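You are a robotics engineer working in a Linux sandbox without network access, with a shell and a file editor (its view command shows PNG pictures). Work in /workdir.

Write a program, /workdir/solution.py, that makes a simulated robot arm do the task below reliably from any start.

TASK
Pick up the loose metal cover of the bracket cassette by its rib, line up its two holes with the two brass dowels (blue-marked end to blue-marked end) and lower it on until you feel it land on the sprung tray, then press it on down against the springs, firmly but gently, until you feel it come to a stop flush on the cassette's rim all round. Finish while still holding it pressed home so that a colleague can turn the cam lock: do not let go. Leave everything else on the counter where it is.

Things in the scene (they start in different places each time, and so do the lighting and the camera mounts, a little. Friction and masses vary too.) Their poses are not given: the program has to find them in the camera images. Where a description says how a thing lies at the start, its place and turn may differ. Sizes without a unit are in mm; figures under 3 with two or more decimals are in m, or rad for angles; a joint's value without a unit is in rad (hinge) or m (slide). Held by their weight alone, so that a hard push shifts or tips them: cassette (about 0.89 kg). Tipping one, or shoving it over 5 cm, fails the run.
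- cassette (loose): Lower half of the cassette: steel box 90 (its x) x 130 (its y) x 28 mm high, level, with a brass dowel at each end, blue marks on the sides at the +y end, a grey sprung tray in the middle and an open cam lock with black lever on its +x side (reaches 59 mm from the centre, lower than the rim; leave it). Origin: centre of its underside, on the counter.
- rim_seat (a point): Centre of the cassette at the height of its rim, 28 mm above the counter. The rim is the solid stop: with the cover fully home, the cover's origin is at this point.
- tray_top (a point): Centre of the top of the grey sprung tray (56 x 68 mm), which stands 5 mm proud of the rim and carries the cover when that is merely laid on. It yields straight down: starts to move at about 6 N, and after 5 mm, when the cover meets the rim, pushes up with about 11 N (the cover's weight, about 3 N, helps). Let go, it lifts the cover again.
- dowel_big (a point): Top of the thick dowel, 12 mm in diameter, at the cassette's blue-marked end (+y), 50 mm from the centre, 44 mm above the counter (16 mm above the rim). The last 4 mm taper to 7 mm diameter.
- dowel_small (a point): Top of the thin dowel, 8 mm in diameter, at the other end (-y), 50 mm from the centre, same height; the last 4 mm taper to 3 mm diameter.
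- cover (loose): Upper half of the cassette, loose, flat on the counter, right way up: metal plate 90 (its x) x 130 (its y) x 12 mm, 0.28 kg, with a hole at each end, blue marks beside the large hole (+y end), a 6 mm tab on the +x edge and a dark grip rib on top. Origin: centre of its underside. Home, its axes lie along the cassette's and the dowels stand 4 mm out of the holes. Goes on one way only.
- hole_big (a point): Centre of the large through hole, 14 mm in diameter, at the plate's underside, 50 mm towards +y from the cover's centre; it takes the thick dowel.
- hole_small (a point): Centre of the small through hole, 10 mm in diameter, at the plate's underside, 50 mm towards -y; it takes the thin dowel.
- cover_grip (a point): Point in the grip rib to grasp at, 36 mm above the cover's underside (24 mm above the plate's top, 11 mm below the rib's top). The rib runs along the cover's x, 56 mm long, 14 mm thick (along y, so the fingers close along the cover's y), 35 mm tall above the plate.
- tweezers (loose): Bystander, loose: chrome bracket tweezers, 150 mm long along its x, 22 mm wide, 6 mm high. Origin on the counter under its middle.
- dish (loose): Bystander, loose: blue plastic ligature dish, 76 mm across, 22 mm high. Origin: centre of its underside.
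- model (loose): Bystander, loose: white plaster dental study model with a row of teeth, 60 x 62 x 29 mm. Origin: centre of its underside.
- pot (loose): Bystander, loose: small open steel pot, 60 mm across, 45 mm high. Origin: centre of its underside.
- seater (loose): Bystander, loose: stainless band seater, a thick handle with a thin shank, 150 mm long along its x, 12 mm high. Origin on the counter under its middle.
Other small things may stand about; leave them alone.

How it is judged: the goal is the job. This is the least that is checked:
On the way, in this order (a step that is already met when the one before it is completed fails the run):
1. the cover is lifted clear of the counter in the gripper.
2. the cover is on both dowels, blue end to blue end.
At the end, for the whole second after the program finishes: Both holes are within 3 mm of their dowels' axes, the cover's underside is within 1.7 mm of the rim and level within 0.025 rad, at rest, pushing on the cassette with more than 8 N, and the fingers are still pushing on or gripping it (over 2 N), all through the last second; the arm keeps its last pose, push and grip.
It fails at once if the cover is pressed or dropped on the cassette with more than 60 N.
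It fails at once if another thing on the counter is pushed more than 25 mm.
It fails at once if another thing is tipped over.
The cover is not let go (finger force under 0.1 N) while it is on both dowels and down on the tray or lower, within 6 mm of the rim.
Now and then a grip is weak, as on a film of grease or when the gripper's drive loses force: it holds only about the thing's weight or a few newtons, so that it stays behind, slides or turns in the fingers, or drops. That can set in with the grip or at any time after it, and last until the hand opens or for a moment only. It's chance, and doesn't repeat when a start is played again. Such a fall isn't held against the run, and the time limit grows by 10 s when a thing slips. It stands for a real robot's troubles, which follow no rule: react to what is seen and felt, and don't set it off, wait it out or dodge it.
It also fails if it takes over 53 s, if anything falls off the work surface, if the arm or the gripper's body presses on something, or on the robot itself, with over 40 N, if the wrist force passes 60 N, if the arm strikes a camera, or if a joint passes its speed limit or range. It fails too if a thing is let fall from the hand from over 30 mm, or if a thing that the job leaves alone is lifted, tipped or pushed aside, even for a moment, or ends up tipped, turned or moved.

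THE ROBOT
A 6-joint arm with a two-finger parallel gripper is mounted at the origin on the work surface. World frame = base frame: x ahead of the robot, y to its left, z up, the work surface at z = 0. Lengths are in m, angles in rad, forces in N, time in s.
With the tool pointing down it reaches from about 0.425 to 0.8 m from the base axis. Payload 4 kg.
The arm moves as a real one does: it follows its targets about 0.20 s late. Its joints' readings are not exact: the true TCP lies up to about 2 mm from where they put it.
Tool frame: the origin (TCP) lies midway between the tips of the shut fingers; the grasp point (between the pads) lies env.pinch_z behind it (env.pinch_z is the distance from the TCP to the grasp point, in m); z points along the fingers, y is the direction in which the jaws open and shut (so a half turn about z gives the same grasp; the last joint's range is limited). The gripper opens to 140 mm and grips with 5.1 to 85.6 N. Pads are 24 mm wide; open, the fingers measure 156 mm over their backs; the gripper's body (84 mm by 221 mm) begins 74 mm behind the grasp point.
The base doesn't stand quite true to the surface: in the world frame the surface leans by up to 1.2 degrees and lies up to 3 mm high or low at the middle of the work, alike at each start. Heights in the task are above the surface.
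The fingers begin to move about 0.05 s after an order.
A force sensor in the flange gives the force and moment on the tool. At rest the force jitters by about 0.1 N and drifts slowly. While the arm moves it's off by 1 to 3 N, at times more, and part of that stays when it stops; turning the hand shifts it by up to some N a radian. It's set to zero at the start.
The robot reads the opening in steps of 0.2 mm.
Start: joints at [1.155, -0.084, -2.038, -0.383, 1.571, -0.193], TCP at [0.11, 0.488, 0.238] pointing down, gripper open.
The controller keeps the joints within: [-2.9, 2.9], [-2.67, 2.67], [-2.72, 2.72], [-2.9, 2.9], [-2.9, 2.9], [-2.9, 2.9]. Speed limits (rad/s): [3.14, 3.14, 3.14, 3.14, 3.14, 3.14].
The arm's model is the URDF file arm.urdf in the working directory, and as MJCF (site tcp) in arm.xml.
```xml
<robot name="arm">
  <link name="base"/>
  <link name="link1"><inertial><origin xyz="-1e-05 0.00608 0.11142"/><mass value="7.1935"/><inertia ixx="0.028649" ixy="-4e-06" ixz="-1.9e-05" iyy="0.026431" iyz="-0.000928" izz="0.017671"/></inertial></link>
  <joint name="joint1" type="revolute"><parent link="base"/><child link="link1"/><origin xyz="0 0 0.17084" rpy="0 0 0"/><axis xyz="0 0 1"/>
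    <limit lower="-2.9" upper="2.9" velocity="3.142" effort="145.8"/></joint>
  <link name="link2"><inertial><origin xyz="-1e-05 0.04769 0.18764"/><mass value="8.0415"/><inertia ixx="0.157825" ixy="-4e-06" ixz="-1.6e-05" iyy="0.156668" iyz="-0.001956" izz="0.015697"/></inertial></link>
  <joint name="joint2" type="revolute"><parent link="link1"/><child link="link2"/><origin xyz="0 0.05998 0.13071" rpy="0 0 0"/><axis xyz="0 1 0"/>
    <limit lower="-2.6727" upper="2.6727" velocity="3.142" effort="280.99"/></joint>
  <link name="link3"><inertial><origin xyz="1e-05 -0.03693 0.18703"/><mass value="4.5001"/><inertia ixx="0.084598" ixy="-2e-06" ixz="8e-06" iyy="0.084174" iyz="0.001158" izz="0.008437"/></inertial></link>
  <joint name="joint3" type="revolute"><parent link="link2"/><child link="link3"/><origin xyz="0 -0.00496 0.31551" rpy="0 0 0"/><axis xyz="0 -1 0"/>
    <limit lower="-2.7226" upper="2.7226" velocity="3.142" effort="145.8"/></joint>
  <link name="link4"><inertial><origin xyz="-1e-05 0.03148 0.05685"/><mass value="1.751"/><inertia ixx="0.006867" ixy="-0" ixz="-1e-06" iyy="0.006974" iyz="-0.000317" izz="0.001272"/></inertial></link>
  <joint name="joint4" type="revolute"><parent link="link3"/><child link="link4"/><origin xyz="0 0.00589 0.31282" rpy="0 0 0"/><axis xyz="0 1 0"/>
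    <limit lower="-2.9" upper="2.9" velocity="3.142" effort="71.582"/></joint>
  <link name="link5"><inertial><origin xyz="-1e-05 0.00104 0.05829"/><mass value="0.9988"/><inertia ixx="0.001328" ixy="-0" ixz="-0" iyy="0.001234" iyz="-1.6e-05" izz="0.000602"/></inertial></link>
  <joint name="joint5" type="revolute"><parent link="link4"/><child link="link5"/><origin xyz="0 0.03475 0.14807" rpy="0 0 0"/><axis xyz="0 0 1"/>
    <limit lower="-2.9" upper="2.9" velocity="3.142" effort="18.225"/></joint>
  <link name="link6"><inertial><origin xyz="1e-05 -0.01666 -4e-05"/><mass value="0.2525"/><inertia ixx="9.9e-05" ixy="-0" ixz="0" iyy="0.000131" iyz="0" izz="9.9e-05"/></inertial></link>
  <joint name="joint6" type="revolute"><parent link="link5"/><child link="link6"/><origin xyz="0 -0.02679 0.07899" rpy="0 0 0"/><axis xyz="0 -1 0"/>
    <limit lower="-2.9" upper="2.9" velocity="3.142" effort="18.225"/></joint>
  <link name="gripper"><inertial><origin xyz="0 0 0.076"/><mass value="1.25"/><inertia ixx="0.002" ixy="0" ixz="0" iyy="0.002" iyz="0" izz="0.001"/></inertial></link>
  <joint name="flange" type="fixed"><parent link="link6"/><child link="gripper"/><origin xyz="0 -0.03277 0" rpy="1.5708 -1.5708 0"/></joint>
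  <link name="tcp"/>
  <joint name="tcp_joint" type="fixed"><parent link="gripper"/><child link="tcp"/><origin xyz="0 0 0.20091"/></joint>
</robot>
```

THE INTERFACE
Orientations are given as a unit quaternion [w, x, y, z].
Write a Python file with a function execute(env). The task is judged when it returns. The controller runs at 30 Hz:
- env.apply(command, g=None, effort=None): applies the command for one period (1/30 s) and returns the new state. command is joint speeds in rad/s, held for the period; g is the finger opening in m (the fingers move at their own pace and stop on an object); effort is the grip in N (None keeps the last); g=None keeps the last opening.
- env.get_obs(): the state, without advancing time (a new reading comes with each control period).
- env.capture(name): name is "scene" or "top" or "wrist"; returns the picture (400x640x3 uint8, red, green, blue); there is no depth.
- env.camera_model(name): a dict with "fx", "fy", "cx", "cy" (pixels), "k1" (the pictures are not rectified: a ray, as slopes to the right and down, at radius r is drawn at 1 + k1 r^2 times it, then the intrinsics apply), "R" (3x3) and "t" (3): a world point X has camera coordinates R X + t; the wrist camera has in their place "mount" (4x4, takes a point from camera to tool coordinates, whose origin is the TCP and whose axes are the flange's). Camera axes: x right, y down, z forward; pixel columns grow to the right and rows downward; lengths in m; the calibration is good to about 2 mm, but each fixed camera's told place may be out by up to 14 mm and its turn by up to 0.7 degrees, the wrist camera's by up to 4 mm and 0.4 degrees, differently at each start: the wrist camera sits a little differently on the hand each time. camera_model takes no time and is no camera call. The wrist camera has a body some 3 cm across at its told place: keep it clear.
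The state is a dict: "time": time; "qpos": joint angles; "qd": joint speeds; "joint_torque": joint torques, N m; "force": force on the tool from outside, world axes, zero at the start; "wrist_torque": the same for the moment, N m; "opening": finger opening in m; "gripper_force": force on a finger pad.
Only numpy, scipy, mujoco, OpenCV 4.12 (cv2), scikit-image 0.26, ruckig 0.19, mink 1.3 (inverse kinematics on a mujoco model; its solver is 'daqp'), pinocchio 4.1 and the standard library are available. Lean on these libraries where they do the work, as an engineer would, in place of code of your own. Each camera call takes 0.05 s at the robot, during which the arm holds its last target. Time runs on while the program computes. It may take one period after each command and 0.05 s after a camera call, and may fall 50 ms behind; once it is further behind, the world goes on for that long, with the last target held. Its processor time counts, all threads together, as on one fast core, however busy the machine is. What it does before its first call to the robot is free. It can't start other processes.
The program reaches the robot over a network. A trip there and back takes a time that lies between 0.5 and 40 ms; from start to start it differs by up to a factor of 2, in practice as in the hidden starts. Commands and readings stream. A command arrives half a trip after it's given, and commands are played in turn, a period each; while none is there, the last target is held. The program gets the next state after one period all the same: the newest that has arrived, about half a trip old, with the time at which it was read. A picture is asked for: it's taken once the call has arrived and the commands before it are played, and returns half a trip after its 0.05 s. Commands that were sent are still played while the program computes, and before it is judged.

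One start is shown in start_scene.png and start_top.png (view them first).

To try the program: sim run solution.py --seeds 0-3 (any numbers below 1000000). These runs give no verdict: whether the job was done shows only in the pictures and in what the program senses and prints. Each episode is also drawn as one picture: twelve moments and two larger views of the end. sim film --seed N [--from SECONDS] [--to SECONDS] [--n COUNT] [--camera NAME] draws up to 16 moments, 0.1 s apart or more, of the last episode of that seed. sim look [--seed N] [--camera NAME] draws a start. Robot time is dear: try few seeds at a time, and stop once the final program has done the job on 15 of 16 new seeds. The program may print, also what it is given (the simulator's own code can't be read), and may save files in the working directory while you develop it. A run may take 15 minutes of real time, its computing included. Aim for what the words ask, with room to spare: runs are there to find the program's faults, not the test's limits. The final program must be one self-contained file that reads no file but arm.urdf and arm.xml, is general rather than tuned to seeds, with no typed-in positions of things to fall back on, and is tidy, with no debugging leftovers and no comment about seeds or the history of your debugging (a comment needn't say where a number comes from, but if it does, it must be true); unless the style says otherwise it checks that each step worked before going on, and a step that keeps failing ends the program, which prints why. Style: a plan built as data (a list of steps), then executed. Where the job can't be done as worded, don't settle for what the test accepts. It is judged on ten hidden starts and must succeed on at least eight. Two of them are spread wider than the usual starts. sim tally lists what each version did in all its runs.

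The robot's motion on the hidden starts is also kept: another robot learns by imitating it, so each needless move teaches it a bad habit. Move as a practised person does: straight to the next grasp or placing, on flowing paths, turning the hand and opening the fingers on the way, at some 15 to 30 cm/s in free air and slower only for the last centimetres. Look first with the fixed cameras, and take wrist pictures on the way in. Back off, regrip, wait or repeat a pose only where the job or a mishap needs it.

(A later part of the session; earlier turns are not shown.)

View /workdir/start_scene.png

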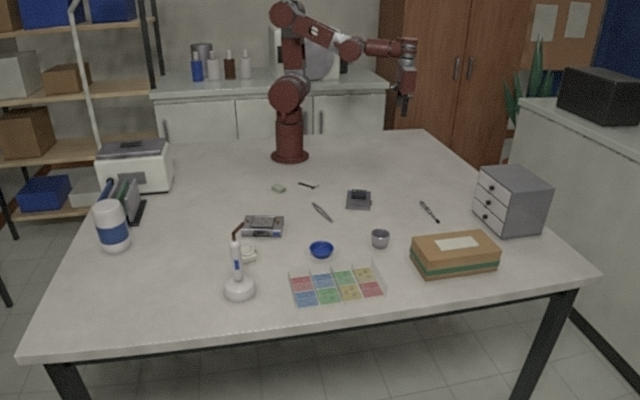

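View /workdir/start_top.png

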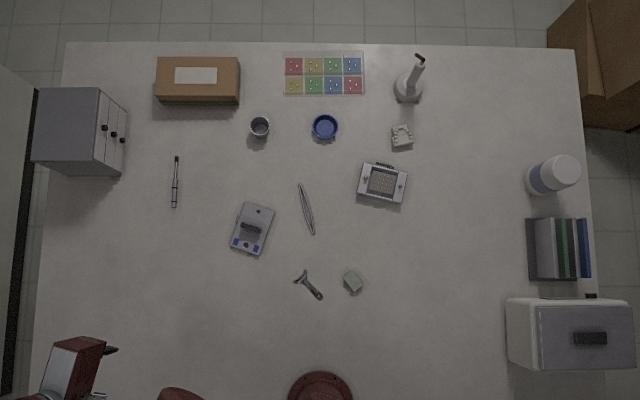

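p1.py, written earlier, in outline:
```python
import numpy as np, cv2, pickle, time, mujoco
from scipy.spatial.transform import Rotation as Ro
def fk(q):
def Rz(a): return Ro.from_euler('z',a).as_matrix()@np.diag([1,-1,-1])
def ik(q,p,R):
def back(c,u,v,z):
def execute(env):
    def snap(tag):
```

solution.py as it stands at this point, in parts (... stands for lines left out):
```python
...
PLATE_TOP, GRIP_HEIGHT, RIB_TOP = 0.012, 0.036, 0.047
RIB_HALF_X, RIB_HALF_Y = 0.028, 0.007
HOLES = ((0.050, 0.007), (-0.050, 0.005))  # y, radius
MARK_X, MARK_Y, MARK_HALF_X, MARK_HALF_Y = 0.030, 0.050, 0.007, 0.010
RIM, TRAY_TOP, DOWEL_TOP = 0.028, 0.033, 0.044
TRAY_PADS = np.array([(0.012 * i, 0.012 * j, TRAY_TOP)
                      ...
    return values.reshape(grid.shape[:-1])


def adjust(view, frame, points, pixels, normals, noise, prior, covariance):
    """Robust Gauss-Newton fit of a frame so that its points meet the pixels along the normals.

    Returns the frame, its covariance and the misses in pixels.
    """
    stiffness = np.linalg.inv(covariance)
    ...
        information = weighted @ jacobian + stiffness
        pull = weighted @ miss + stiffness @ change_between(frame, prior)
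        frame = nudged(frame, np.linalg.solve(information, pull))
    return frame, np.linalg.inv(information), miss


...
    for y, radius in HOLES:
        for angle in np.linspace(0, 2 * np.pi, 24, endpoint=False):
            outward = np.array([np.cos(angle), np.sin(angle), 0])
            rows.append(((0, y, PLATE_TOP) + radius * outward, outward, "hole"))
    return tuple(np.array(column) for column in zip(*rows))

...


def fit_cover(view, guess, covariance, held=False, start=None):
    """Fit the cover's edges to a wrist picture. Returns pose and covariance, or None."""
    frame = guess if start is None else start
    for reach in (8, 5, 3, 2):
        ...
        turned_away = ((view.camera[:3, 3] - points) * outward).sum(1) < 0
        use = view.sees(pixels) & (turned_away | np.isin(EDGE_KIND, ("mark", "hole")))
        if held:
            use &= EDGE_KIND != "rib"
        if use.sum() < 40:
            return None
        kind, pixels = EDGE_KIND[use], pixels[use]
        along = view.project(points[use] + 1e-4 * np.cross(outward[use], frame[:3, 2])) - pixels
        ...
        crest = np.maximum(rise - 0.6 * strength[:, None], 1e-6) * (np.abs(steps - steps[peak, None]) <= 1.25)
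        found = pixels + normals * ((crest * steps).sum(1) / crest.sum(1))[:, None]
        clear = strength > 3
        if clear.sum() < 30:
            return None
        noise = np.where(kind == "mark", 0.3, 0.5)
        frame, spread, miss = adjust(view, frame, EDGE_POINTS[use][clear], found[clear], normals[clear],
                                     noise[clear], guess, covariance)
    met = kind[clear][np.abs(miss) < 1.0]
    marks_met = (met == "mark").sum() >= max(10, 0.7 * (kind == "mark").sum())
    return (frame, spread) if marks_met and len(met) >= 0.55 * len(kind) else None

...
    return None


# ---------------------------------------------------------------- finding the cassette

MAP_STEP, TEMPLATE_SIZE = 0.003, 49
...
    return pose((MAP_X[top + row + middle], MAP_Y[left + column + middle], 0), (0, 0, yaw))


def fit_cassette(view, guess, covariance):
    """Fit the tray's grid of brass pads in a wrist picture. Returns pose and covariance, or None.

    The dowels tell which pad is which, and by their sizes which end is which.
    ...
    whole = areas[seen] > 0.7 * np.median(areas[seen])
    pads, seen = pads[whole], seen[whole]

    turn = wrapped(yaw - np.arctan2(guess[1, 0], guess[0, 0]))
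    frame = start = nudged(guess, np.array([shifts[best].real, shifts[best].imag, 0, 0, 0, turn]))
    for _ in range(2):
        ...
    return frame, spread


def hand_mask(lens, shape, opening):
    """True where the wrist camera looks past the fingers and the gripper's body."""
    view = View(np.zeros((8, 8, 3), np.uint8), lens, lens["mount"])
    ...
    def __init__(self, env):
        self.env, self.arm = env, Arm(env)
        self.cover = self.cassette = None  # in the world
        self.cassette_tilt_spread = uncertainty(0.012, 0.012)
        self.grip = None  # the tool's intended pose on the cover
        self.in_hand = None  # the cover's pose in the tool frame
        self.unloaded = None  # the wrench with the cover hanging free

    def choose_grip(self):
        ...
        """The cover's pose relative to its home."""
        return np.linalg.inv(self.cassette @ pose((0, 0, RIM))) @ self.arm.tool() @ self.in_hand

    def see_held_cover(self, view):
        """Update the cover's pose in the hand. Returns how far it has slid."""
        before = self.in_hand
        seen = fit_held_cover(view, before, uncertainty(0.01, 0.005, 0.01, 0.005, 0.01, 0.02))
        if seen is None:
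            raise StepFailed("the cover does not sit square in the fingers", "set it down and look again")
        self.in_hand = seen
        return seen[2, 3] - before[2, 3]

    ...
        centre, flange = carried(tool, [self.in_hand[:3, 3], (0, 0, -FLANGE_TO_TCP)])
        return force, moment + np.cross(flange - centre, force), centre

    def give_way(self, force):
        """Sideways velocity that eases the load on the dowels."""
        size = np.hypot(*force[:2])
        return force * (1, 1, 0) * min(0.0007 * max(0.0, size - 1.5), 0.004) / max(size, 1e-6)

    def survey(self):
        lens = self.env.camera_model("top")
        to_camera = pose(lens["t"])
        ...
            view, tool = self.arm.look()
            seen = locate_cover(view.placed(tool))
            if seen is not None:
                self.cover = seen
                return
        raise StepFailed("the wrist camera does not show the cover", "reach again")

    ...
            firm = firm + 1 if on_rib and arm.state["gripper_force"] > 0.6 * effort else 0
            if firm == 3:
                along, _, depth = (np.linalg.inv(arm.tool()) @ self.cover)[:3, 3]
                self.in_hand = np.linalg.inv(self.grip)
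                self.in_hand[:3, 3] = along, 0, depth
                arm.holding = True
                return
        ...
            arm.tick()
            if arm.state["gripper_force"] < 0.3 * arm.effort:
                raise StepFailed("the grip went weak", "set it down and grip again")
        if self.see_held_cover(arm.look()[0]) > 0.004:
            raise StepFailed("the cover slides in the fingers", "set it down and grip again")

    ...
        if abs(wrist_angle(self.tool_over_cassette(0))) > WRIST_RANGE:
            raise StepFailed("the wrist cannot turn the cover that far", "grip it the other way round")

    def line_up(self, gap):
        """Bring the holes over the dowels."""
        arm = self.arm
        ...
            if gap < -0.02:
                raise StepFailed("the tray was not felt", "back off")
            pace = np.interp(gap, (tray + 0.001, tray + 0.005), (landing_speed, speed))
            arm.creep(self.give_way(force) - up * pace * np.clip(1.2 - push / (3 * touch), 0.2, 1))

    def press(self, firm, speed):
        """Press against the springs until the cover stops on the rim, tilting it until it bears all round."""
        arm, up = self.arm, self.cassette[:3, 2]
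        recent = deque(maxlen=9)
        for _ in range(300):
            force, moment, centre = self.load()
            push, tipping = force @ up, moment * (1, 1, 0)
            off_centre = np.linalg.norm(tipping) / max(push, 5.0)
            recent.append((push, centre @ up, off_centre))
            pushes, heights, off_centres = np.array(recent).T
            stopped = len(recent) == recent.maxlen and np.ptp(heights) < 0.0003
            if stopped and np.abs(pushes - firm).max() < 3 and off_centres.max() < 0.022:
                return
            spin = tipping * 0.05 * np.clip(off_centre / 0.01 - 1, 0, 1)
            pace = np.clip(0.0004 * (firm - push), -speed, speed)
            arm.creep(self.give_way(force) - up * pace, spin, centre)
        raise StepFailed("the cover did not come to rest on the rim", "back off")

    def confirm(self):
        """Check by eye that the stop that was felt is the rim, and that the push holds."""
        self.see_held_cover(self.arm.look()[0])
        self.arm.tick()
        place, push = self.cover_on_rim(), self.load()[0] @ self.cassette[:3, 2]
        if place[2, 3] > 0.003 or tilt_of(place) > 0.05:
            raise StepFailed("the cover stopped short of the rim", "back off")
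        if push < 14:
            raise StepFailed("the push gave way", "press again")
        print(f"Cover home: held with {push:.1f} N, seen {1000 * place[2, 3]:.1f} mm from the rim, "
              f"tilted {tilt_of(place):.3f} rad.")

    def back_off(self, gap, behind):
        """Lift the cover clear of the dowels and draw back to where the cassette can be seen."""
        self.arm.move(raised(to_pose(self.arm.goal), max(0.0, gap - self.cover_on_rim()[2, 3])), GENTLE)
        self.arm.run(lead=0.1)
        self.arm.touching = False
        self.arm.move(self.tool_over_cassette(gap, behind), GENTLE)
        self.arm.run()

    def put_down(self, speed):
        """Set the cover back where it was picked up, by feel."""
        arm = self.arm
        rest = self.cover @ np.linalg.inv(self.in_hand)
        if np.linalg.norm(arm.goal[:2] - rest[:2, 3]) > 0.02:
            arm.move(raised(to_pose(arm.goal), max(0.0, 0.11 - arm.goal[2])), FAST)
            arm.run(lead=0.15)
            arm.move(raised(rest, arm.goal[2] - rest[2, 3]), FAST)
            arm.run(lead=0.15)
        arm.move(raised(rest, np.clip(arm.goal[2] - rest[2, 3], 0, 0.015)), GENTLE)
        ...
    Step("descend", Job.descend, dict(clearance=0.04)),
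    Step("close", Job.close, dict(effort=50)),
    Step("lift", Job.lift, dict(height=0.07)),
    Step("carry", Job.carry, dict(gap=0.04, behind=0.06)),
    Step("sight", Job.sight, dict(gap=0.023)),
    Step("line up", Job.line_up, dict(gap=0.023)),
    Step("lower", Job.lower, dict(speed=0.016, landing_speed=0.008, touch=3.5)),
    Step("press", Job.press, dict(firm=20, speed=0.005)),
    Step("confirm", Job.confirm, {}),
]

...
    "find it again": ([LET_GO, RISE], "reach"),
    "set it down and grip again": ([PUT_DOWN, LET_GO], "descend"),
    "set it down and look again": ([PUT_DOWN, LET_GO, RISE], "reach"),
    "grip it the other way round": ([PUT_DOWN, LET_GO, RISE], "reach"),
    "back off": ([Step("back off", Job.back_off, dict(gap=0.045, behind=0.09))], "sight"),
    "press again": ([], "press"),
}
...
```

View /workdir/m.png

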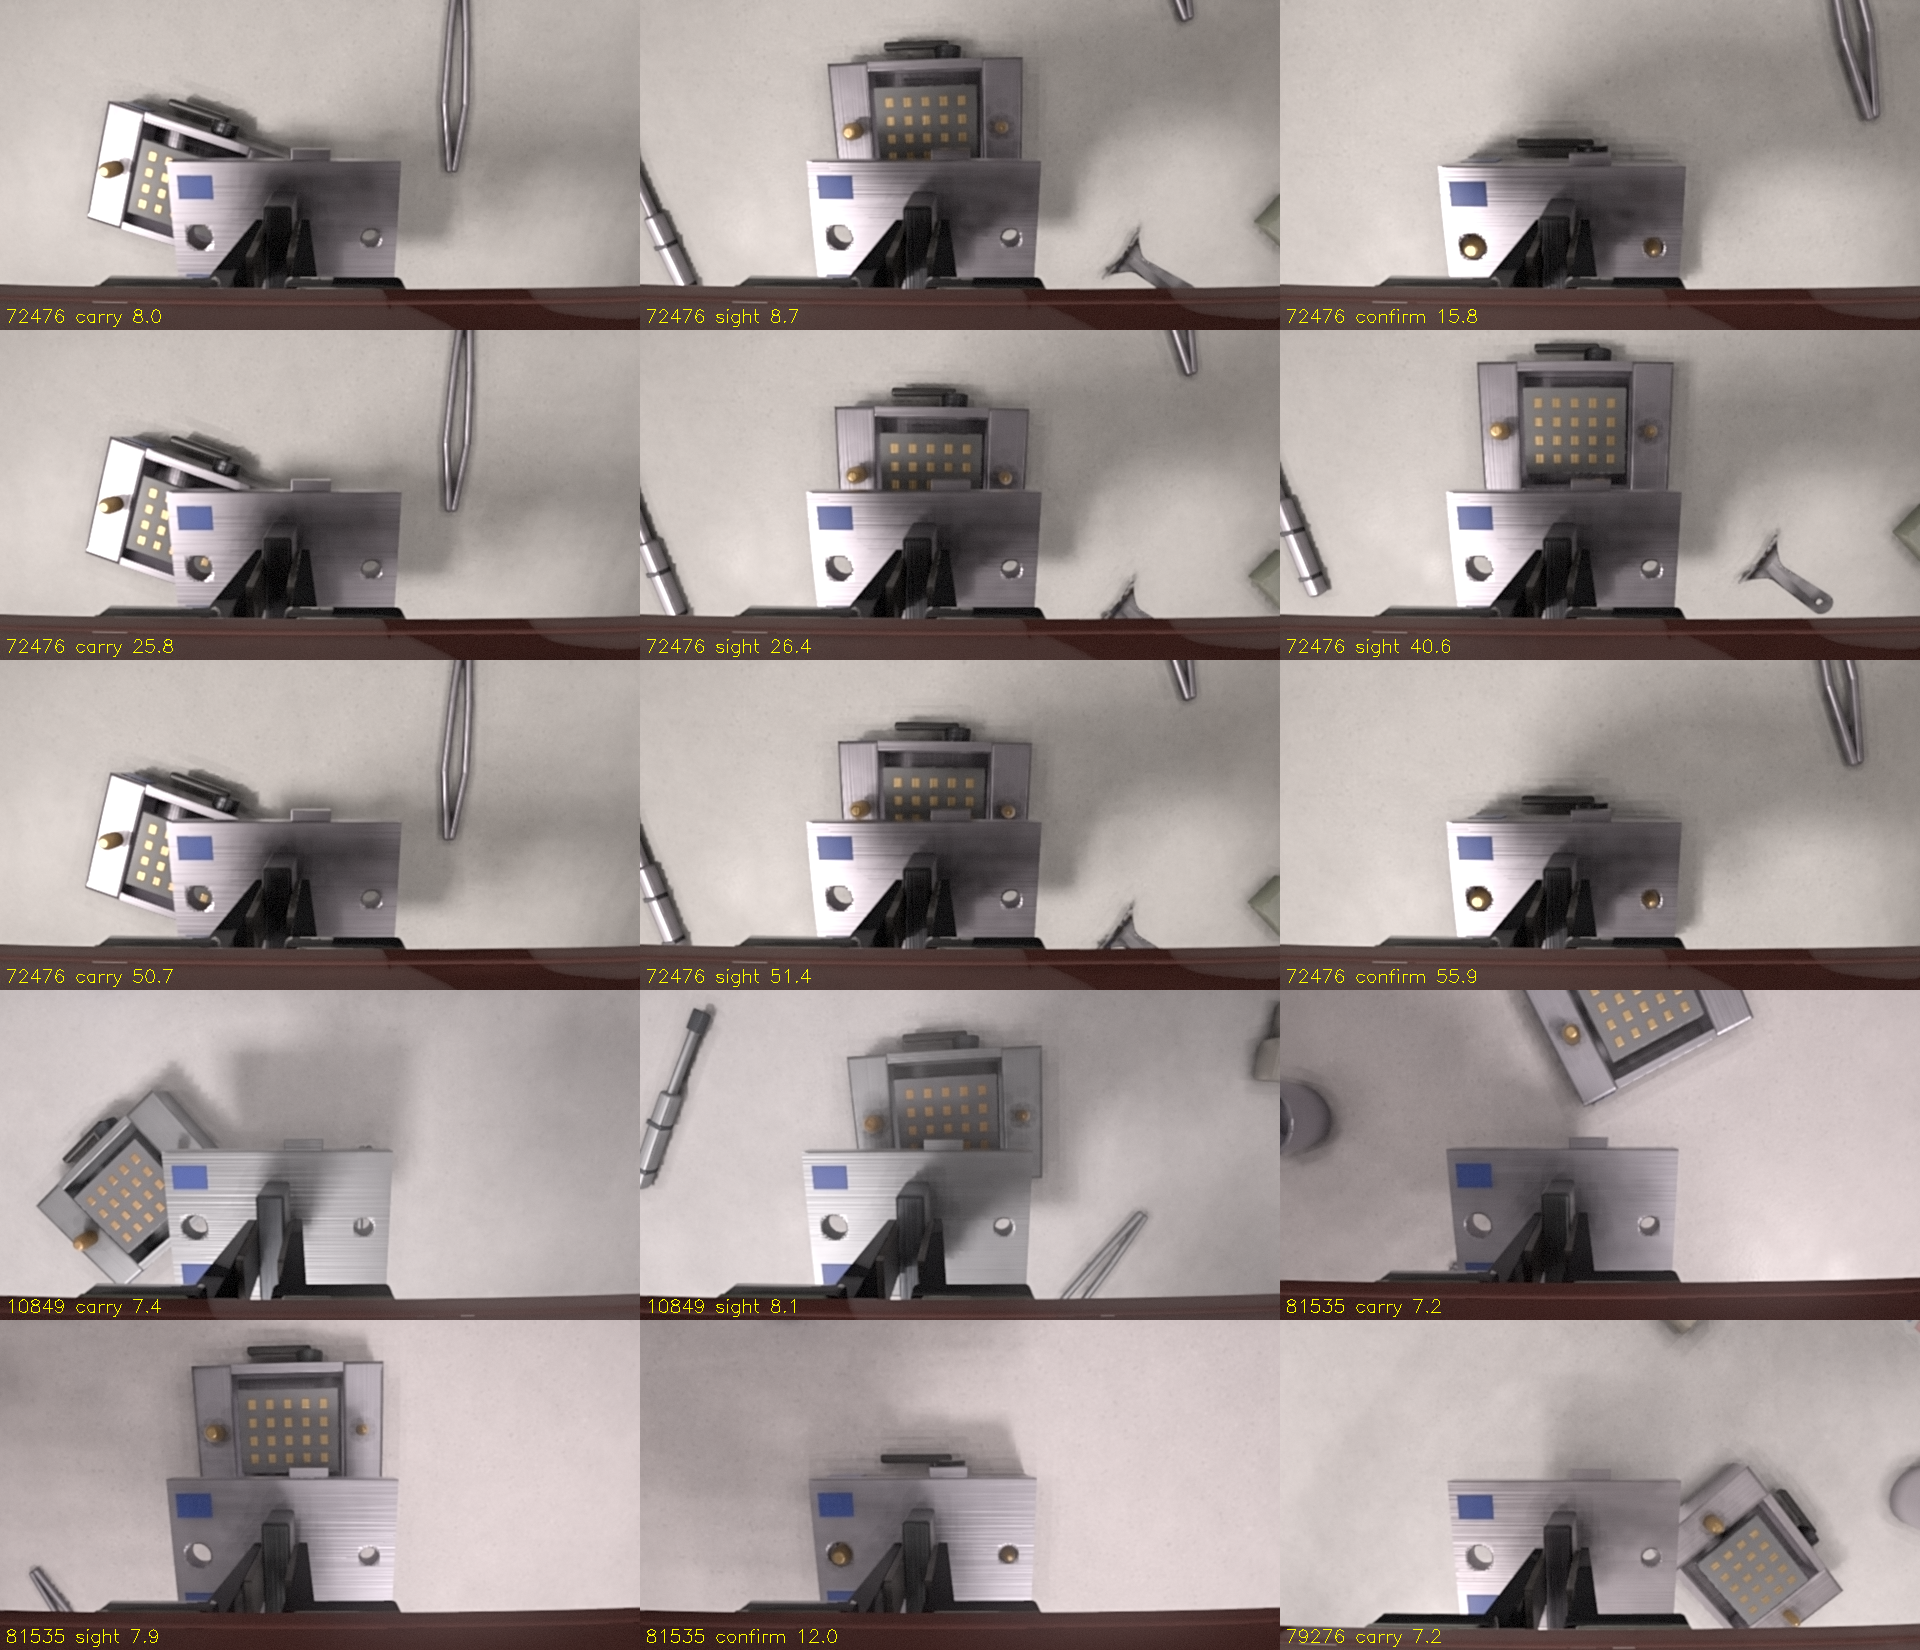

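```bash
cd /workdir; cat > t4.py <<'E'
import pickle,glob,sys
src=open('solution.py').read().replace("    marks_met = ","    global LAST;LAST=(frame,found,clear,miss,kind);STAT.append({k:f'{(met==k).sum()}/{(kind==k).sum()}' for k in ('mark','hole','plate','rib')})\n    marks_met = ")
STAT=[];exec(src);ims=[]
def _d(T): return None if T is None else np.r_[T[:3,3]*1e3,T[0,2]*1e3,T[1,2]*1e3,np.degrees(np.arctan2(T[1,0],T[0,0]))].round(1).tolist()
for f in sorted(glob.glob('d/run_*')):
  L,P=pickle.load(open(f,'rb'))
  for st,n,a,b,im,cm,cov,cas,ih in P:
    if st in('sight','confirm','lift','lower'):
        STAT.clear();v=View(im,cm,cm['mount'],hand_mask(cm,im.shape[:2],b['opening']))
        r=fit_held_cover(v,ih,uncertainty(0.01, 0.005, 0.01, 0.005, 0.01, 0.02)) if 'covariance' in fit_held_cover.__code__.co_varnames[:3] else fit_held_cover(v,ih)
        print(f[6:11],st,_d(r),len(STAT),STAT[-1] if STAT else'')
        if r is None and STAT:
            fr,found,clear,miss,kind=LAST;o=cv2.resize(im[130:310,150:430,::-1],None,fx=3,fy=3,interpolation=cv2.INTER_CUBIC)
            for p in v.project(carried(fr,EDGE_POINTS)): cv2.circle(o,tuple(np.rint((p-[150,130]+.5)*3-.5).astype(int).tolist()),1,(0,0,255),-1)
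            for p in found[clear]: cv2.circle(o,tuple(np.rint((p-[150,130]+.5)*3-.5).astype(int).tolist()),1,(0,255,0),-1)
            ims.append(o)
if ims: cv2.imwrite('m.png',np.hstack(ims[:2]))
E
python t4.py
```

View /workdir/m.png

```text
10849 lift [0.0, -2.6, 27.8, 2.5, -1.4, -0.0] 1 {'mark': '37/37', 'hole': '22/48', 'plate': '23/30', 'rib': '0/0'}
10849 sight [-0.1, -2.8, 27.7, 7.3, -2.5, 0.0] 1 {'mark': '37/37', 'hole': '21/48', 'plate': '26/30', 'rib': '0/0'}
10849 confirm [-0.1, -2.8, 27.6, 10.3, -3.0, -0.0] 1 {'mark': '37/37', 'hole': '17/48', 'plate': '28/30', 'rib': '0/0'}
71337 lift [-0.3, 1.1, 26.6, -0.7, -1.2, -0.3] 1 {'mark': '35/35', 'hole': '20/48', 'plate': '26/30', 'rib': '0/0'}
71337 sight [-0.5, 1.0, 26.7, 1.6, -1.2, -0.2] 1 {'mark': '35/35', 'hole': '22/48', 'plate': '28/30', 'rib': '0/0'}
71337 confirm [-0.6, 1.2, 26.4, 8.1, -1.9, -0.2] 1 {'mark': '35/35', 'hole': '17/48', 'plate': '29/30', 'rib': '0/0'}
72476 lift [0.8, 1.1, 25.9, -8.3, -2.1, 0.2] 1 {'mark': '32/35', 'hole': '21/48', 'plate': '24/30', 'rib': '0/0'}
72476 sight [0.6, 0.9, 25.3, -10.3, -0.6, 0.4] 1 {'mark': '30/35', 'hole': '22/48', 'plate': '27/30', 'rib': '0/0'}
72476 confirm None 4 {'mark': '19/35', 'hole': '16/48', 'plate': '13/28', 'rib': '0/0'}
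72476 lift [0.5, 1.3, 24.9, -1.8, -1.4, -0.1] 1 {'mark': '26/35', 'hole': '22/48', 'plate': '20/30', 'rib': '0/0'}
72476 sight [0.1, 1.0, 24.4, -2.0, 0.3, 0.4] 2 {'mark': '25/35', 'hole': '25/48', 'plate': '27/30', 'rib': '0/0'}
72476 sight None 4 {'mark': '24/35', 'hole': '18/48', 'plate': '27/30', 'rib': '0/0'}
72476 lift [0.5, 1.4, 24.8, 0.5, -2.4, -0.1] 1 {'mark': '26/35', 'hole': '21/48', 'plate': '21/30', 'rib': '0/0'}
72476 sight [0.1, 1.0, 24.4, -1.0, 0.9, 0.4] 1 {'mark': '25/35', 'hole': '25/48', 'plate': '27/30', 'rib': '0/0'}
72476 confirm [0.1, 1.1, 24.3, 5.6, 1.7, 0.3] 2 {'mark': '25/35', 'hole': '19/48', 'plate': '23/30', 'rib': '0/0'}
79276 lift [0.8, 1.4, 25.7, 8.8, 3.1, -0.2] 1 {'mark': '35/35', 'hole': '21/48', 'plate': '30/30', 'rib': '0/0'}
79276 sight [0.2, 1.3, 25.5, 11.8, -5.3, 0.1] 1 {'mark': '35/35', 'hole': '22/48', 'plate': '30/30', 'rib': '0/0'}
79276 confirm [0.2, 1.4, 25.4, 16.9, -4.9, -0.1] 1 {'mark': '35/35', 'hole': '21/48', 'plate': '29/30', 'rib': '0/0'}
81535 lift [1.3, 0.2, 27.1, 3.8, 0.2, 0.0] 1 {'mark': '34/37', 'hole': '16/48', 'plate': '28/30', 'rib': '0/0'}
81535 sight [0.9, 0.1, 26.8, 8.7, -7.3, 0.0] 1 {'mark': '34/37', 'hole': '20/48', 'plate': '25/30', 'rib': '0/0'}
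81535 confirm [1.0, 0.2, 29.8, 16.2, -4.3, -0.3] 1 {'mark': '35/37', 'hole': '14/48', 'plate': '25/30', 'rib': '0/0'}
90926 lift [0.4, 1.0, 26.6, 7.2, -3.1, 0.1] 1 {'mark': '35/35', 'hole': '19/48', 'plate': '18/30', 'rib': '0/0'}
90926 sight [0.2, 0.9, 26.8, 10.0, -7.4, 0.1] 1 {'mark': '35/35', 'hole': '26/48', 'plate': '30/30', 'rib': '0/0'}
90926 confirm [0.1, 0.9, 26.8, 13.9, -7.4, 0.1] 1 {'mark': '35/35', 'hole': '15/48', 'plate': '18/30', 'rib': '0/0'}
93665 lift [0.3, 0.2, 26.5, 3.8, 1.1, -0.4] 1 {'mark': '35/35', 'hole': '16/48', 'plate': '29/30', 'rib': '0/0'}
93665 sight [0.2, 0.1, 26.6, 4.4, 1.4, -0.3] 1 {'mark': '35/35', 'hole': '19/48', 'plate': '30/30', 'rib': '0/0'}
93665 confirm [0.2, 0.2, 26.5, 1.8, 0.3, -0.2] 1 {'mark': '35/35', 'hole': '19/48', 'plate': '30/30', 'rib': '0/0'}
```

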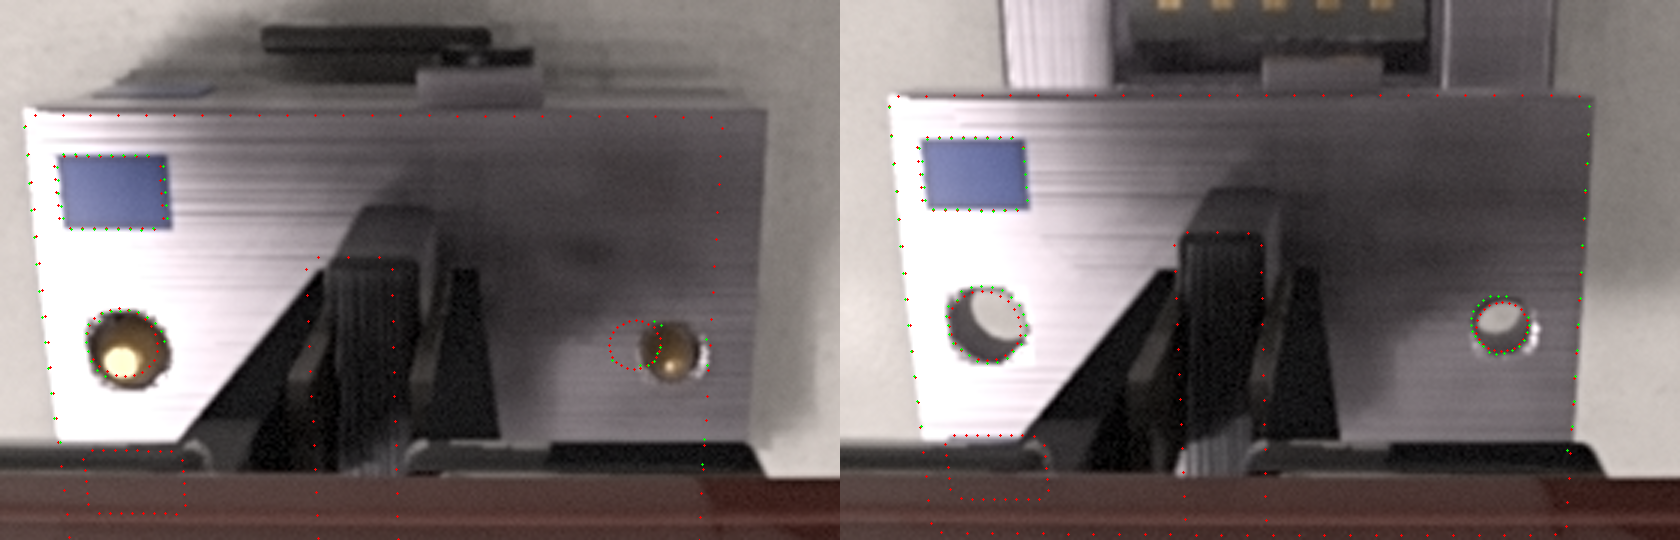

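```bash
cd /workdir; cat > ed.py <<'E'
s=open('solution.py').read()
def rep(a,b):
    global s
    assert s.count(a)==1,(s.count(a),a)
    s=s.replace(a,b)
def between(a,b,new):
    global s
    i=s.index(a);j=s.index(b,i);s=s[:i]+new+s[j:]
def save(): open('solution.py','w').write(s); open('dev.py','w').write(s+open('hooks.py').read())
E
python - <<'E'
exec(open('ed.py').read())
rep('''            use &= EDGE_KIND != "rib"''','''            use &= (EDGE_KIND != "rib") & (points[:, 0] > guess[0, 3] - 0.015)  # the hand hides the rest''')
rep("radius * outward, outward","(radius + HOLE_BEVEL) * outward, outward")
rep("MARK_X, MARK_Y, MARK_HALF_X, MARK_HALF_Y = ","HOLE_BEVEL = 0.0005  # the holes look this much wider at the top\nMARK_X, MARK_Y, MARK_HALF_X, MARK_HALF_Y = ")
rep('''Fit the cover's edges to a wrist picture. Returns pose and covariance, or None."""''','''Fit the cover's edges to a wrist picture. Returns the share of edges met, and the pose."""''')
rep('''        if use.sum() < 40:
            return None''','''        if use.sum() < 40:
            return 0.0, frame''')
rep('''        if clear.sum() < 30:
            return None''','''        if clear.sum() < 30:
            return 0.0, frame''')
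between("        frame, spread, miss = adjust(view, frame, EDGE","# ---------------------------------------------------------------- finding the cassette",'''        frame, miss = adjust(view, frame, EDGE_POINTS[use][clear], found[clear], normals[clear],
                             noise[clear], guess, covariance)
    return (np.abs(miss) < 1.2).sum() / len(kind), frame


def best_fit(fits):
    """The pose of the first good fit, or else of the best fair one, or None."""
    best, best_share = None, 0.6
    for share, frame in fits:
        if share > 0.78:
            return frame
        if share > best_share:
            best, best_share = frame, share
    return best


def locate_cover(view):
    """The loose cover's pose from a wrist picture, or None. It may lie aslant on something."""
    rough = spot_cover(view)
    if rough is None:
        return None
    flat = best_fit([fit_cover(view, rough, uncertainty(0.02, 0.02, 0.02, 0.002, 0.002, 0.1))])
    if flat is not None:
        return flat
    marks = pose((0, MARK_Y, PLATE_TOP))
    slants = ((0, 0), (0.15, 0), (-0.15, 0), (0, 0.2), (0, -0.2), (0.3, 0), (-0.3, 0))
    guesses = (rough @ marks @ pose(turn=(*slant, 0)) @ np.linalg.inv(marks) for slant in slants)
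    return best_fit(fit_cover(view, guess, uncertainty(0.02, 0.02, 0.02, 0.15, 0.15, 0.1)) for guess in guesses)


def locate_held_cover(view, gripped):
    """The cover's pose in a view from the tool frame, or None. It may have slid or swung since it was gripped."""
    pixels, areas = view.blobs(view.warmth < -0.07, -view.warmth, gripped[2, 3] - PLATE_TOP)
    pixels = pixels[(areas > 100e-6) & (areas < 600e-6)]
    if len(pixels) == 0:
        return None

    def fit(slide, swing, swing_spread):
        guess = nudged(gripped, np.array([0, 0, slide, 0, swing, 0]))
        mark = max(carried(guess, [(side * MARK_X, MARK_Y, PLATE_TOP) for side in (1, -1)]), key=lambda p: p[0])
        shifts = view.on_plane(pixels, mark[2]) - mark
        start = pose(shifts[np.linalg.norm(shifts, axis=1).argmin()]) @ guess
        return fit_cover(view, guess, uncertainty(0.01, 0.005, 0.01, 0.004, swing_spread, 0.02), True, start)

    slides = (0, 0.006, -0.006, 0.012, -0.012, 0.018)
    square = best_fit(fit(slide, 0, 0.008) for slide in slides)
    if square is not None:
        return square
    return best_fit(fit(slide, swing, 0.1) for slide in (0, 0.01) for swing in (0.1, -0.1))


''')
rep("    Returns the frame, its covariance and the misses in pixels.","    Returns the frame and the misses in pixels.")
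rep("return frame, np.linalg.inv(information), miss","return frame, miss")
rep('''def fit_cassette(view, guess, covariance):
    """Fit the tray's grid of brass pads in a wrist picture. Returns pose and covariance, or None.''','''def locate_cassette(view, guess):
    """The cassette's pose from the grid of brass pads on its tray in a wrist picture, or None.''')
between("    turn = wrapped(yaw - np.arctan2(guess","def hand_mask",'''    frame = start = pose((shifts[best].real, shifts[best].imag, 0)) @ turned
    for _ in range(2):
        frame, miss = adjust(view, frame, np.repeat(pads, 2, axis=0), np.repeat(pixels[seen], 2, axis=0),
                             np.tile(np.eye(2), (len(pads), 1)), 0.12, start,
                             uncertainty(0.03, 0.03, 0.01, 0.01, 0.01, 0.1))
    if np.median(np.abs(miss)) > 0.4:
        return None
    reversed_ends = areas[blob[-1]] > 1.2 * areas[blob[-2]]
    return frame @ pose(turn=(0, 0, np.pi)) if reversed_ends else frame


''')
rep("        self.cassette_tilt_spread = uncertainty(0.012, 0.012)\n","        self.from_top_camera = True  # both poses still carry that camera's error\n")
rep("        self.in_hand = None  # the cover's pose in the tool frame\n","        self.gripped = self.in_hand = None  # the cover's pose in the tool frame: at the grip, and as last seen\n")
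between("    def see_held_cover","    def load(",'''    def see_held_cover(self, view):
        seen = locate_held_cover(view, self.gripped)
        if seen is not None:
            self.in_hand = seen
        return seen is not None

''')
between("    def give_way","    def survey",'''    @staticmethod
    def give_way(force, tolerated):
        """Sideways velocity that eases a load on the dowels."""
        size = np.hypot(*force[:2])
        return force * (1, 1, 0) * np.clip(0.0006 * (size - tolerated), 0, 0.004) / max(size, 1e-6)

''')
rep('''                self.cover = seen
''','''                if self.from_top_camera:
                    self.cassette[:2, 3] += (seen - self.cover)[:2, 3]
                self.cover, self.from_top_camera = seen, False
''')
rep('''                self.in_hand = np.linalg.inv(self.grip)
''','''                self.gripped = self.in_hand = np.linalg.inv(self.grip)
''')
between('''        if self.see_held_cover(arm.look()[0]) > 0.004:''',"    def line_up",'''        if not self.see_held_cover(arm.look()[0]) or self.in_hand[2, 3] > self.gripped[2, 3] + 0.004:
            raise StepFailed("the cover slides in the fingers", "set it down and grip again")

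    def carry(self, gap, behind):
        """Carry the cover to just short of the cassette, where it does not hide the dowels."""
        self.arm.move(self.tool_over_cassette(gap, behind), FAST)
        self.arm.run(lead=0.2)

    def sight(self, gap):
        """Swing in towards the dowels, measuring cassette and cover in one picture."""
        arm = self.arm
        arm.move(self.tool_over_cassette(gap), GENTLE)
        for _ in range(9):
            arm.tick()
        view, tool = arm.look()
        if not self.see_held_cover(view):
            raise StepFailed("the cover does not sit square in the fingers", "set it down and look again")
        seen = locate_cassette(view.placed(tool), self.cassette)
        if seen is None:
            raise StepFailed("the wrist camera does not show the cassette", "back off")
        self.cassette = seen
        if abs(wrist_angle(self.tool_over_cassette(0))) > WRIST_RANGE:
            raise StepFailed("the wrist cannot turn the cover that far", "set it down and look again")

''')
rep('''    "grip it the other way round": ([PUT_DOWN, LET_GO, RISE], "reach"),\n''','')
rep("self.give_way(force) - up * pace * np","self.give_way(force, 1.5) - up * pace * np")
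between("    def press(","    def put_down",'''    def press(self, firm, speed):
        """Press against the springs until the cover stops on the rim, tilting it until it bears all round."""
        arm, up = self.arm, self.cassette[:3, 2]
        recent = deque(maxlen=8)
        for _ in range(360):
            force, moment, centre = self.load()
            push, tipping = force @ up, moment * (1, 1, 0)
            off_centre = np.linalg.norm(tipping) / max(push, 5.0)
            recent.append((push, centre @ up, off_centre))
            pushes, heights, off_centres = np.array(recent).T
            stopped = len(recent) == recent.maxlen and np.ptp(heights) < 0.0003
            if stopped and firm - 2 < pushes.min() and pushes.max() < firm + 12 and off_centres.max() < 0.022:
                return
            if self.cover_on_rim()[2, 3] < -0.022:
                break
            # Pushes somewhat above firm are left alone, or the loop would hunt against the joints' friction.
            shortfall = firm - push if push < firm else min(0.0, firm + 8 - push)
            pace = np.clip(0.0006 * shortfall, -speed, speed)
            spin = 0.05 * tipping * np.clip(off_centre / 0.01 - 1, 0, 1)
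            arm.creep(self.give_way(force, 7) - up * pace, spin, centre)
        raise StepFailed("the cover did not come to rest on the rim", "back off")

    def confirm(self, least_push):
        """Check by eye that the stop that was felt is the rim, and that the push holds."""
        seen = self.see_held_cover(self.arm.look()[0])
        self.arm.tick()
        place, push = self.cover_on_rim(), self.load()[0] @ self.cassette[:3, 2]
        if place[2, 3] > 0.003:
            raise StepFailed("the cover stopped short of the rim", "back off")
        if push < least_push:
            raise StepFailed("the push gave way", "press again")
        evidence = f"seen {1000 * place[2, 3]:.1f} mm from the rim" if seen else "by feel alone"
        print(f"Cover home ({evidence}), held down with {push:.1f} N.")

    def back_off(self, gap, behind):
        """Lift the cover slowly off the dowels and draw back to where the cassette can be seen."""
        arm = self.arm
        while arm.touching:
            arm.creep(self.give_way(self.load()[0], 1.5) + 0.02 * self.cassette[:3, 2])
            arm.touching = self.cover_on_rim()[2, 3] < DOWEL_TOP - RIM + 0.002
        arm.move(raised(to_pose(arm.goal), max(0.0, gap - self.cover_on_rim()[2, 3])), GENTLE)
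        arm.run(lead=0.15)
        arm.move(self.tool_over_cassette(gap, behind), GENTLE)
        arm.run()

''')
rep("Job.confirm, {}","Job.confirm, dict(least_push=15)")
rep("dict(firm=20, speed=0.005)","dict(firm=21, speed=0.006)")
rep("dict(gap=0.04, behind=0.06)","dict(gap=0.04, behind=0.065)")
save()
E
cat > t4.py <<'E'
import pickle,glob,sys
src=open('solution.py').read().replace("    return (np.abs(miss) < 1.2)","    STAT.append((round((np.abs(miss)<1.2).sum()/len(kind),2),{k:(f'{(np.abs(miss[kind[clear]==k])<1.2).sum()}/{(kind==k).sum()}',round(float(np.median(miss[kind[clear]==k])),2)) for k in set(kind[clear].tolist())}))\n    return (np.abs(miss) < 1.2)")
STAT=[];exec(src);ims=[]
from p1 import fk
def _d(T): return None if T is None else np.r_[T[:3,3]*1e3,T[0,2]*1e3,T[1,2]*1e3,np.degrees(np.arctan2(T[1,0],T[0,0]))].round(1).tolist()
for f in sorted(glob.glob('d/run_*')):
  if len(sys.argv)>1 and f[6:-4] not in sys.argv: continue
  L,P=pickle.load(open(f,'rb'))
  for st,n,a,b,im,cm,cov,cas,ih in P:
    if n!='wrist' or st=='after': continue
    STAT.clear();v=View(im,cm,cm['mount'],hand_mask(cm,im.shape[:2],b['opening']))
    if st=='reach':
        p,R=fk(a['qpos']);T=pose(p);T[:3,:3]=R;r=locate_cover(v.placed(T))
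    else:
        g=pose((0,0,.026),(0,0,0 if ih[0,0]>0 else np.pi))@DOWNWARD;r=locate_held_cover(v,g)
    print(f[6:11],st,_d(r),[float(x[0]) for x in STAT],max(STAT,key=lambda x:x[0])[1] if STAT else'')
E
python t4.py
```

```text
10849 reach [624.2, -112.3, 2.5, 0.3, -2.4, -88.5] [0.92] {'plate': ('68/84', 0.19), 'hole': ('48/48', 0.15), 'rib': ('19/19', 0.08), 'mark': ('52/52', -0.1)}
10849 lift [0.5, -2.4, 28.4, -6.4, -0.4, -0.5] [0.81] {'plate': ('16/23', 0.18), 'hole': ('37/48', 0.55), 'mark': ('26/26', -0.05)}
10849 carry [0.1, -2.8, 28.3, -3.5, -0.7, -0.1] [0.83] {'plate': ('19/22', 0.3), 'hole': ('35/48', 0.42), 'mark': ('26/26', -0.23)}
10849 sight [0.2, -2.9, 28.4, 1.4, 0.0, -0.2] [0.8] {'plate': ('19/22', 0.36), 'hole': ('32/48', 0.69), 'mark': ('26/26', -0.29)}
10849 confirm [-0.2, -2.9, 28.1, 3.7, 0.2, 0.0] [0.98] {'plate': ('21/22', 0.27), 'hole': ('47/48', 0.46), 'mark': ('26/26', -0.32)}
71337 reach [589.4, 199.0, 3.6, 1.2, -1.0, 51.6] [0.94] {'plate': ('49/59', 0.23), 'hole': ('47/48', -0.06), 'rib': ('16/16', 0.11), 'mark': ('52/52', -0.15)}
71337 reach [594.4, 195.9, -0.4, 0.8, 0.9, 51.6] [0.96] {'plate': ('45/49', 0.19), 'hole': ('45/48', -0.11), 'rib': ('16/16', -0.08), 'mark': ('47/47', -0.12)}
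71337 lift [0.1, 1.2, 27.2, -12.8, -1.5, -0.5] [0.8] {'plate': ('20/22', 0.29), 'hole': ('31/48', 0.37), 'mark': ('26/26', -0.13)}
71337 carry [-0.1, 1.0, 27.0, -6.1, 1.2, -0.3] [0.88] {'plate': ('21/22', 0.55), 'hole': ('37/48', 0.36), 'mark': ('26/26', -0.1)}
71337 sight [-0.3, 1.0, 27.2, -1.1, 0.8, -0.3] [0.85] {'plate': ('20/22', 0.42), 'hole': ('36/48', 0.5), 'mark': ('26/26', -0.13)}
71337 confirm [-0.6, 1.0, 26.8, 2.9, -0.3, -0.1] [0.94] {'plate': ('21/22', 0.38), 'hole': ('43/48', 0.42), 'mark': ('26/26', -0.21)}
72476 reach [624.6, -167.2, -3.0, 0.8, -0.9, 66.3] [0.93] {'plate': ('45/54', 0.06), 'hole': ('46/48', 0.09), 'rib': ('15/16', 0.11), 'mark': ('52/52', -0.13)}
72476 lift [0.9, 1.0, 26.4, -12.5, -1.3, 0.1] [0.83] {'plate': ('20/22', 0.2), 'hole': ('34/48', 0.45), 'mark': ('26/26', 0.0)}
72476 carry [1.1, 1.0, 25.8, -5.5, -0.8, -0.1] [0.89] {'plate': ('22/23', 0.38), 'hole': ('38/48', 0.66), 'mark': ('26/26', -0.24)}
72476 sight [0.9, 0.9, 25.8, -2.0, 0.5, -0.0] [0.89] {'plate': ('22/22', 0.5), 'hole': ('37/48', 0.71), 'mark': ('26/26', -0.41)}
72476 confirm [-0.7, 1.0, 14.2, -1.3, 0.4, 0.1] [0.95] {'plate': ('22/22', 0.48), 'hole': ('43/48', 0.61), 'mark': ('26/26', -0.29)}
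72476 reach [626.7, -172.9, -7.1, 0.0, -0.5, 67.5] [0.98] {'plate': ('49/50', 0.18), 'hole': ('46/48', 0.12), 'rib': ('16/16', -0.05), 'mark': ('49/49', -0.21)}
72476 lift [0.5, 1.1, 25.7, -14.2, -1.4, 0.1] [0.8] {'plate': ('18/22', 0.25), 'hole': ('33/48', 0.45), 'mark': ('26/26', 0.05)}
72476 carry [0.8, 1.2, 25.0, -6.5, -0.8, -0.1] [0.83] {'plate': ('20/22', 0.32), 'hole': ('34/48', 0.68), 'mark': ('26/26', -0.1)}
72476 sight [0.5, 1.0, 25.0, -1.6, 0.7, -0.0] [0.85] {'plate': ('22/22', 0.47), 'hole': ('34/48', 0.76), 'mark': ('26/26', -0.37)}
72476 sight [0.4, 1.0, 24.9, -2.7, 0.8, 0.1] [0.82] {'plate': ('22/22', 0.48), 'hole': ('31/48', 0.5), 'mark': ('26/26', -0.39)}
72476 reach [627.2, -173.5, -7.1, -0.0, -0.4, 67.8] [0.95] {'plate': ('45/50', 0.16), 'hole': ('45/48', 0.14), 'rib': ('16/16', -0.03), 'mark': ('50/50', -0.13)}
72476 lift [0.5, 1.2, 25.5, -11.6, -2.2, 0.1] [0.81] {'plate': ('19/22', 0.18), 'hole': ('33/48', 0.57), 'mark': ('26/26', -0.07)}
72476 carry [0.7, 1.2, 25.0, -5.4, -0.9, -0.0] [0.84] {'plate': ('20/22', 0.3), 'hole': ('35/48', 0.78), 'mark': ('26/26', -0.27)}
72476 sight [0.5, 1.0, 25.0, -1.1, 0.7, -0.0] [0.85] {'plate': ('22/22', 0.52), 'hole': ('34/48', 0.8), 'mark': ('26/26', -0.4)}
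72476 confirm [0.2, 1.1, 24.8, -0.3, 0.8, 0.2] [0.96] {'plate': ('20/22', 0.41), 'hole': ('46/48', 0.52), 'mark': ('26/26', -0.43)}
79276 reach [548.3, 304.4, 5.4, -1.8, 2.2, -163.8] [0.98] {'plate': ('23/25', -0.13), 'hole': ('30/30', -0.19), 'rib': ('16/16', -0.25), 'mark': ('46/46', -0.1)}
79276 lift [1.0, 1.4, 26.1, -7.4, 0.0, -0.2] [0.9] {'plate': ('23/23', 0.12), 'hole': ('38/48', 0.31), 'mark': ('26/26', -0.08)}
79276 carry [0.7, 1.2, 25.9, 3.7, -0.4, -0.0] [0.8] {'plate': ('19/22', 0.26), 'hole': ('32/48', 0.83), 'mark': ('26/26', -0.26)}
79276 sight [0.5, 1.3, 26.0, -0.9, -2.3, 0.1] [0.8] {'plate': ('22/22', 0.08), 'hole': ('29/48', 0.6), 'mark': ('26/26', -0.14)}
79276 confirm [0.2, 1.3, 26.0, 4.0, -0.7, 0.1] [0.99] {'plate': ('22/22', 0.24), 'hole': ('47/48', 0.39), 'mark': ('26/26', -0.13)}
81535 reach [592.6, 249.6, -0.5, -2.5, 2.0, -133.5] [0.91] {'plate': ('43/59', 0.08), 'hole': ('48/48', 0.04), 'rib': ('16/16', -0.2), 'mark': ('52/52', -0.09)}
81535 lift [1.8, 0.3, 27.2, 0.8, 0.6, -0.2] [0.81] {'plate': ('24/24', 0.09), 'hole': ('29/48', 0.87), 'mark': ('26/26', -0.13)}
81535 carry [1.3, 0.2, 27.2, 0.8, 0.3, -0.0] [0.79] {'plate': ('24/24', 0.16), 'hole': ('27/48', 0.93), 'mark': ('26/26', -0.04)}
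81535 sight [1.3, 0.3, 27.2, -0.1, -0.9, -0.2] [0.81] {'plate': ('20/24', 0.1), 'hole': ('33/48', 0.56), 'mark': ('26/26', -0.04)}
81535 confirm [1.0, 0.2, 30.2, 5.6, -0.2, -0.1] [0.93] {'plate': ('18/23', 0.17), 'hole': ('46/48', 0.48), 'mark': ('26/26', -0.03)}
90926 reach [545.3, 271.4, 2.0, -2.5, -0.5, -93.0] [0.92] {'plate': ('68/84', 0.07), 'hole': ('48/48', -0.14), 'rib': ('19/19', -0.22), 'mark': ('52/52', -0.12)}
90926 lift [0.3, 0.9, 27.2, -4.6, -2.3, 0.3] [0.79] {'plate': ('14/22', 0.18), 'hole': ('36/48', 0.57), 'mark': ('26/26', -0.07)}
90926 carry [0.5, 0.8, 27.3, -1.8, -0.1, 0.1] [0.84] {'plate': ('21/22', 0.3), 'hole': ('34/48', 0.71), 'mark': ('26/26', -0.18)}
90926 sight [0.7, 0.9, 27.3, -3.3, -1.7, -0.1] [0.84] {'plate': ('22/22', 0.23), 'hole': ('33/48', 0.92), 'mark': ('26/26', -0.21)}
90926 confirm [0.3, 0.8, 27.0, 5.5, -0.5, 0.1] [0.85] {'plate': ('11/22', 0.35), 'hole': ('45/48', 0.6), 'mark': ('26/26', -0.2)}
93665 reach [561.4, -181.5, 0.8, -0.7, -0.8, 42.0] [0.88] {'plate': ('34/54', 0.01), 'hole': ('48/48', 0.14), 'rib': ('16/16', 0.07), 'mark': ('52/52', -0.2)}
93665 lift [0.7, 0.2, 26.9, -8.6, -0.3, -0.5] [0.81] {'plate': ('21/23', 0.19), 'hole': ('32/48', 0.48), 'mark': ('26/26', -0.02)}
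93665 carry [0.8, 0.3, 26.8, -13.2, -0.2, -0.4] [0.8] {'plate': ('21/23', 0.31), 'hole': ('31/48', 0.45), 'mark': ('26/26', -0.02)}
93665 sight [0.7, 0.2, 27.1, -10.9, -1.1, -0.5] [0.81] {'plate': ('22/23', 0.16), 'hole': ('31/48', 0.64), 'mark': ('26/26', -0.02)}
93665 confirm [0.4, 0.2, 26.9, -9.4, -2.0, -0.3] [0.96] {'plate': ('22/22', 0.17), 'hole': ('44/48', 0.39), 'mark': ('26/26', -0.08)}
```

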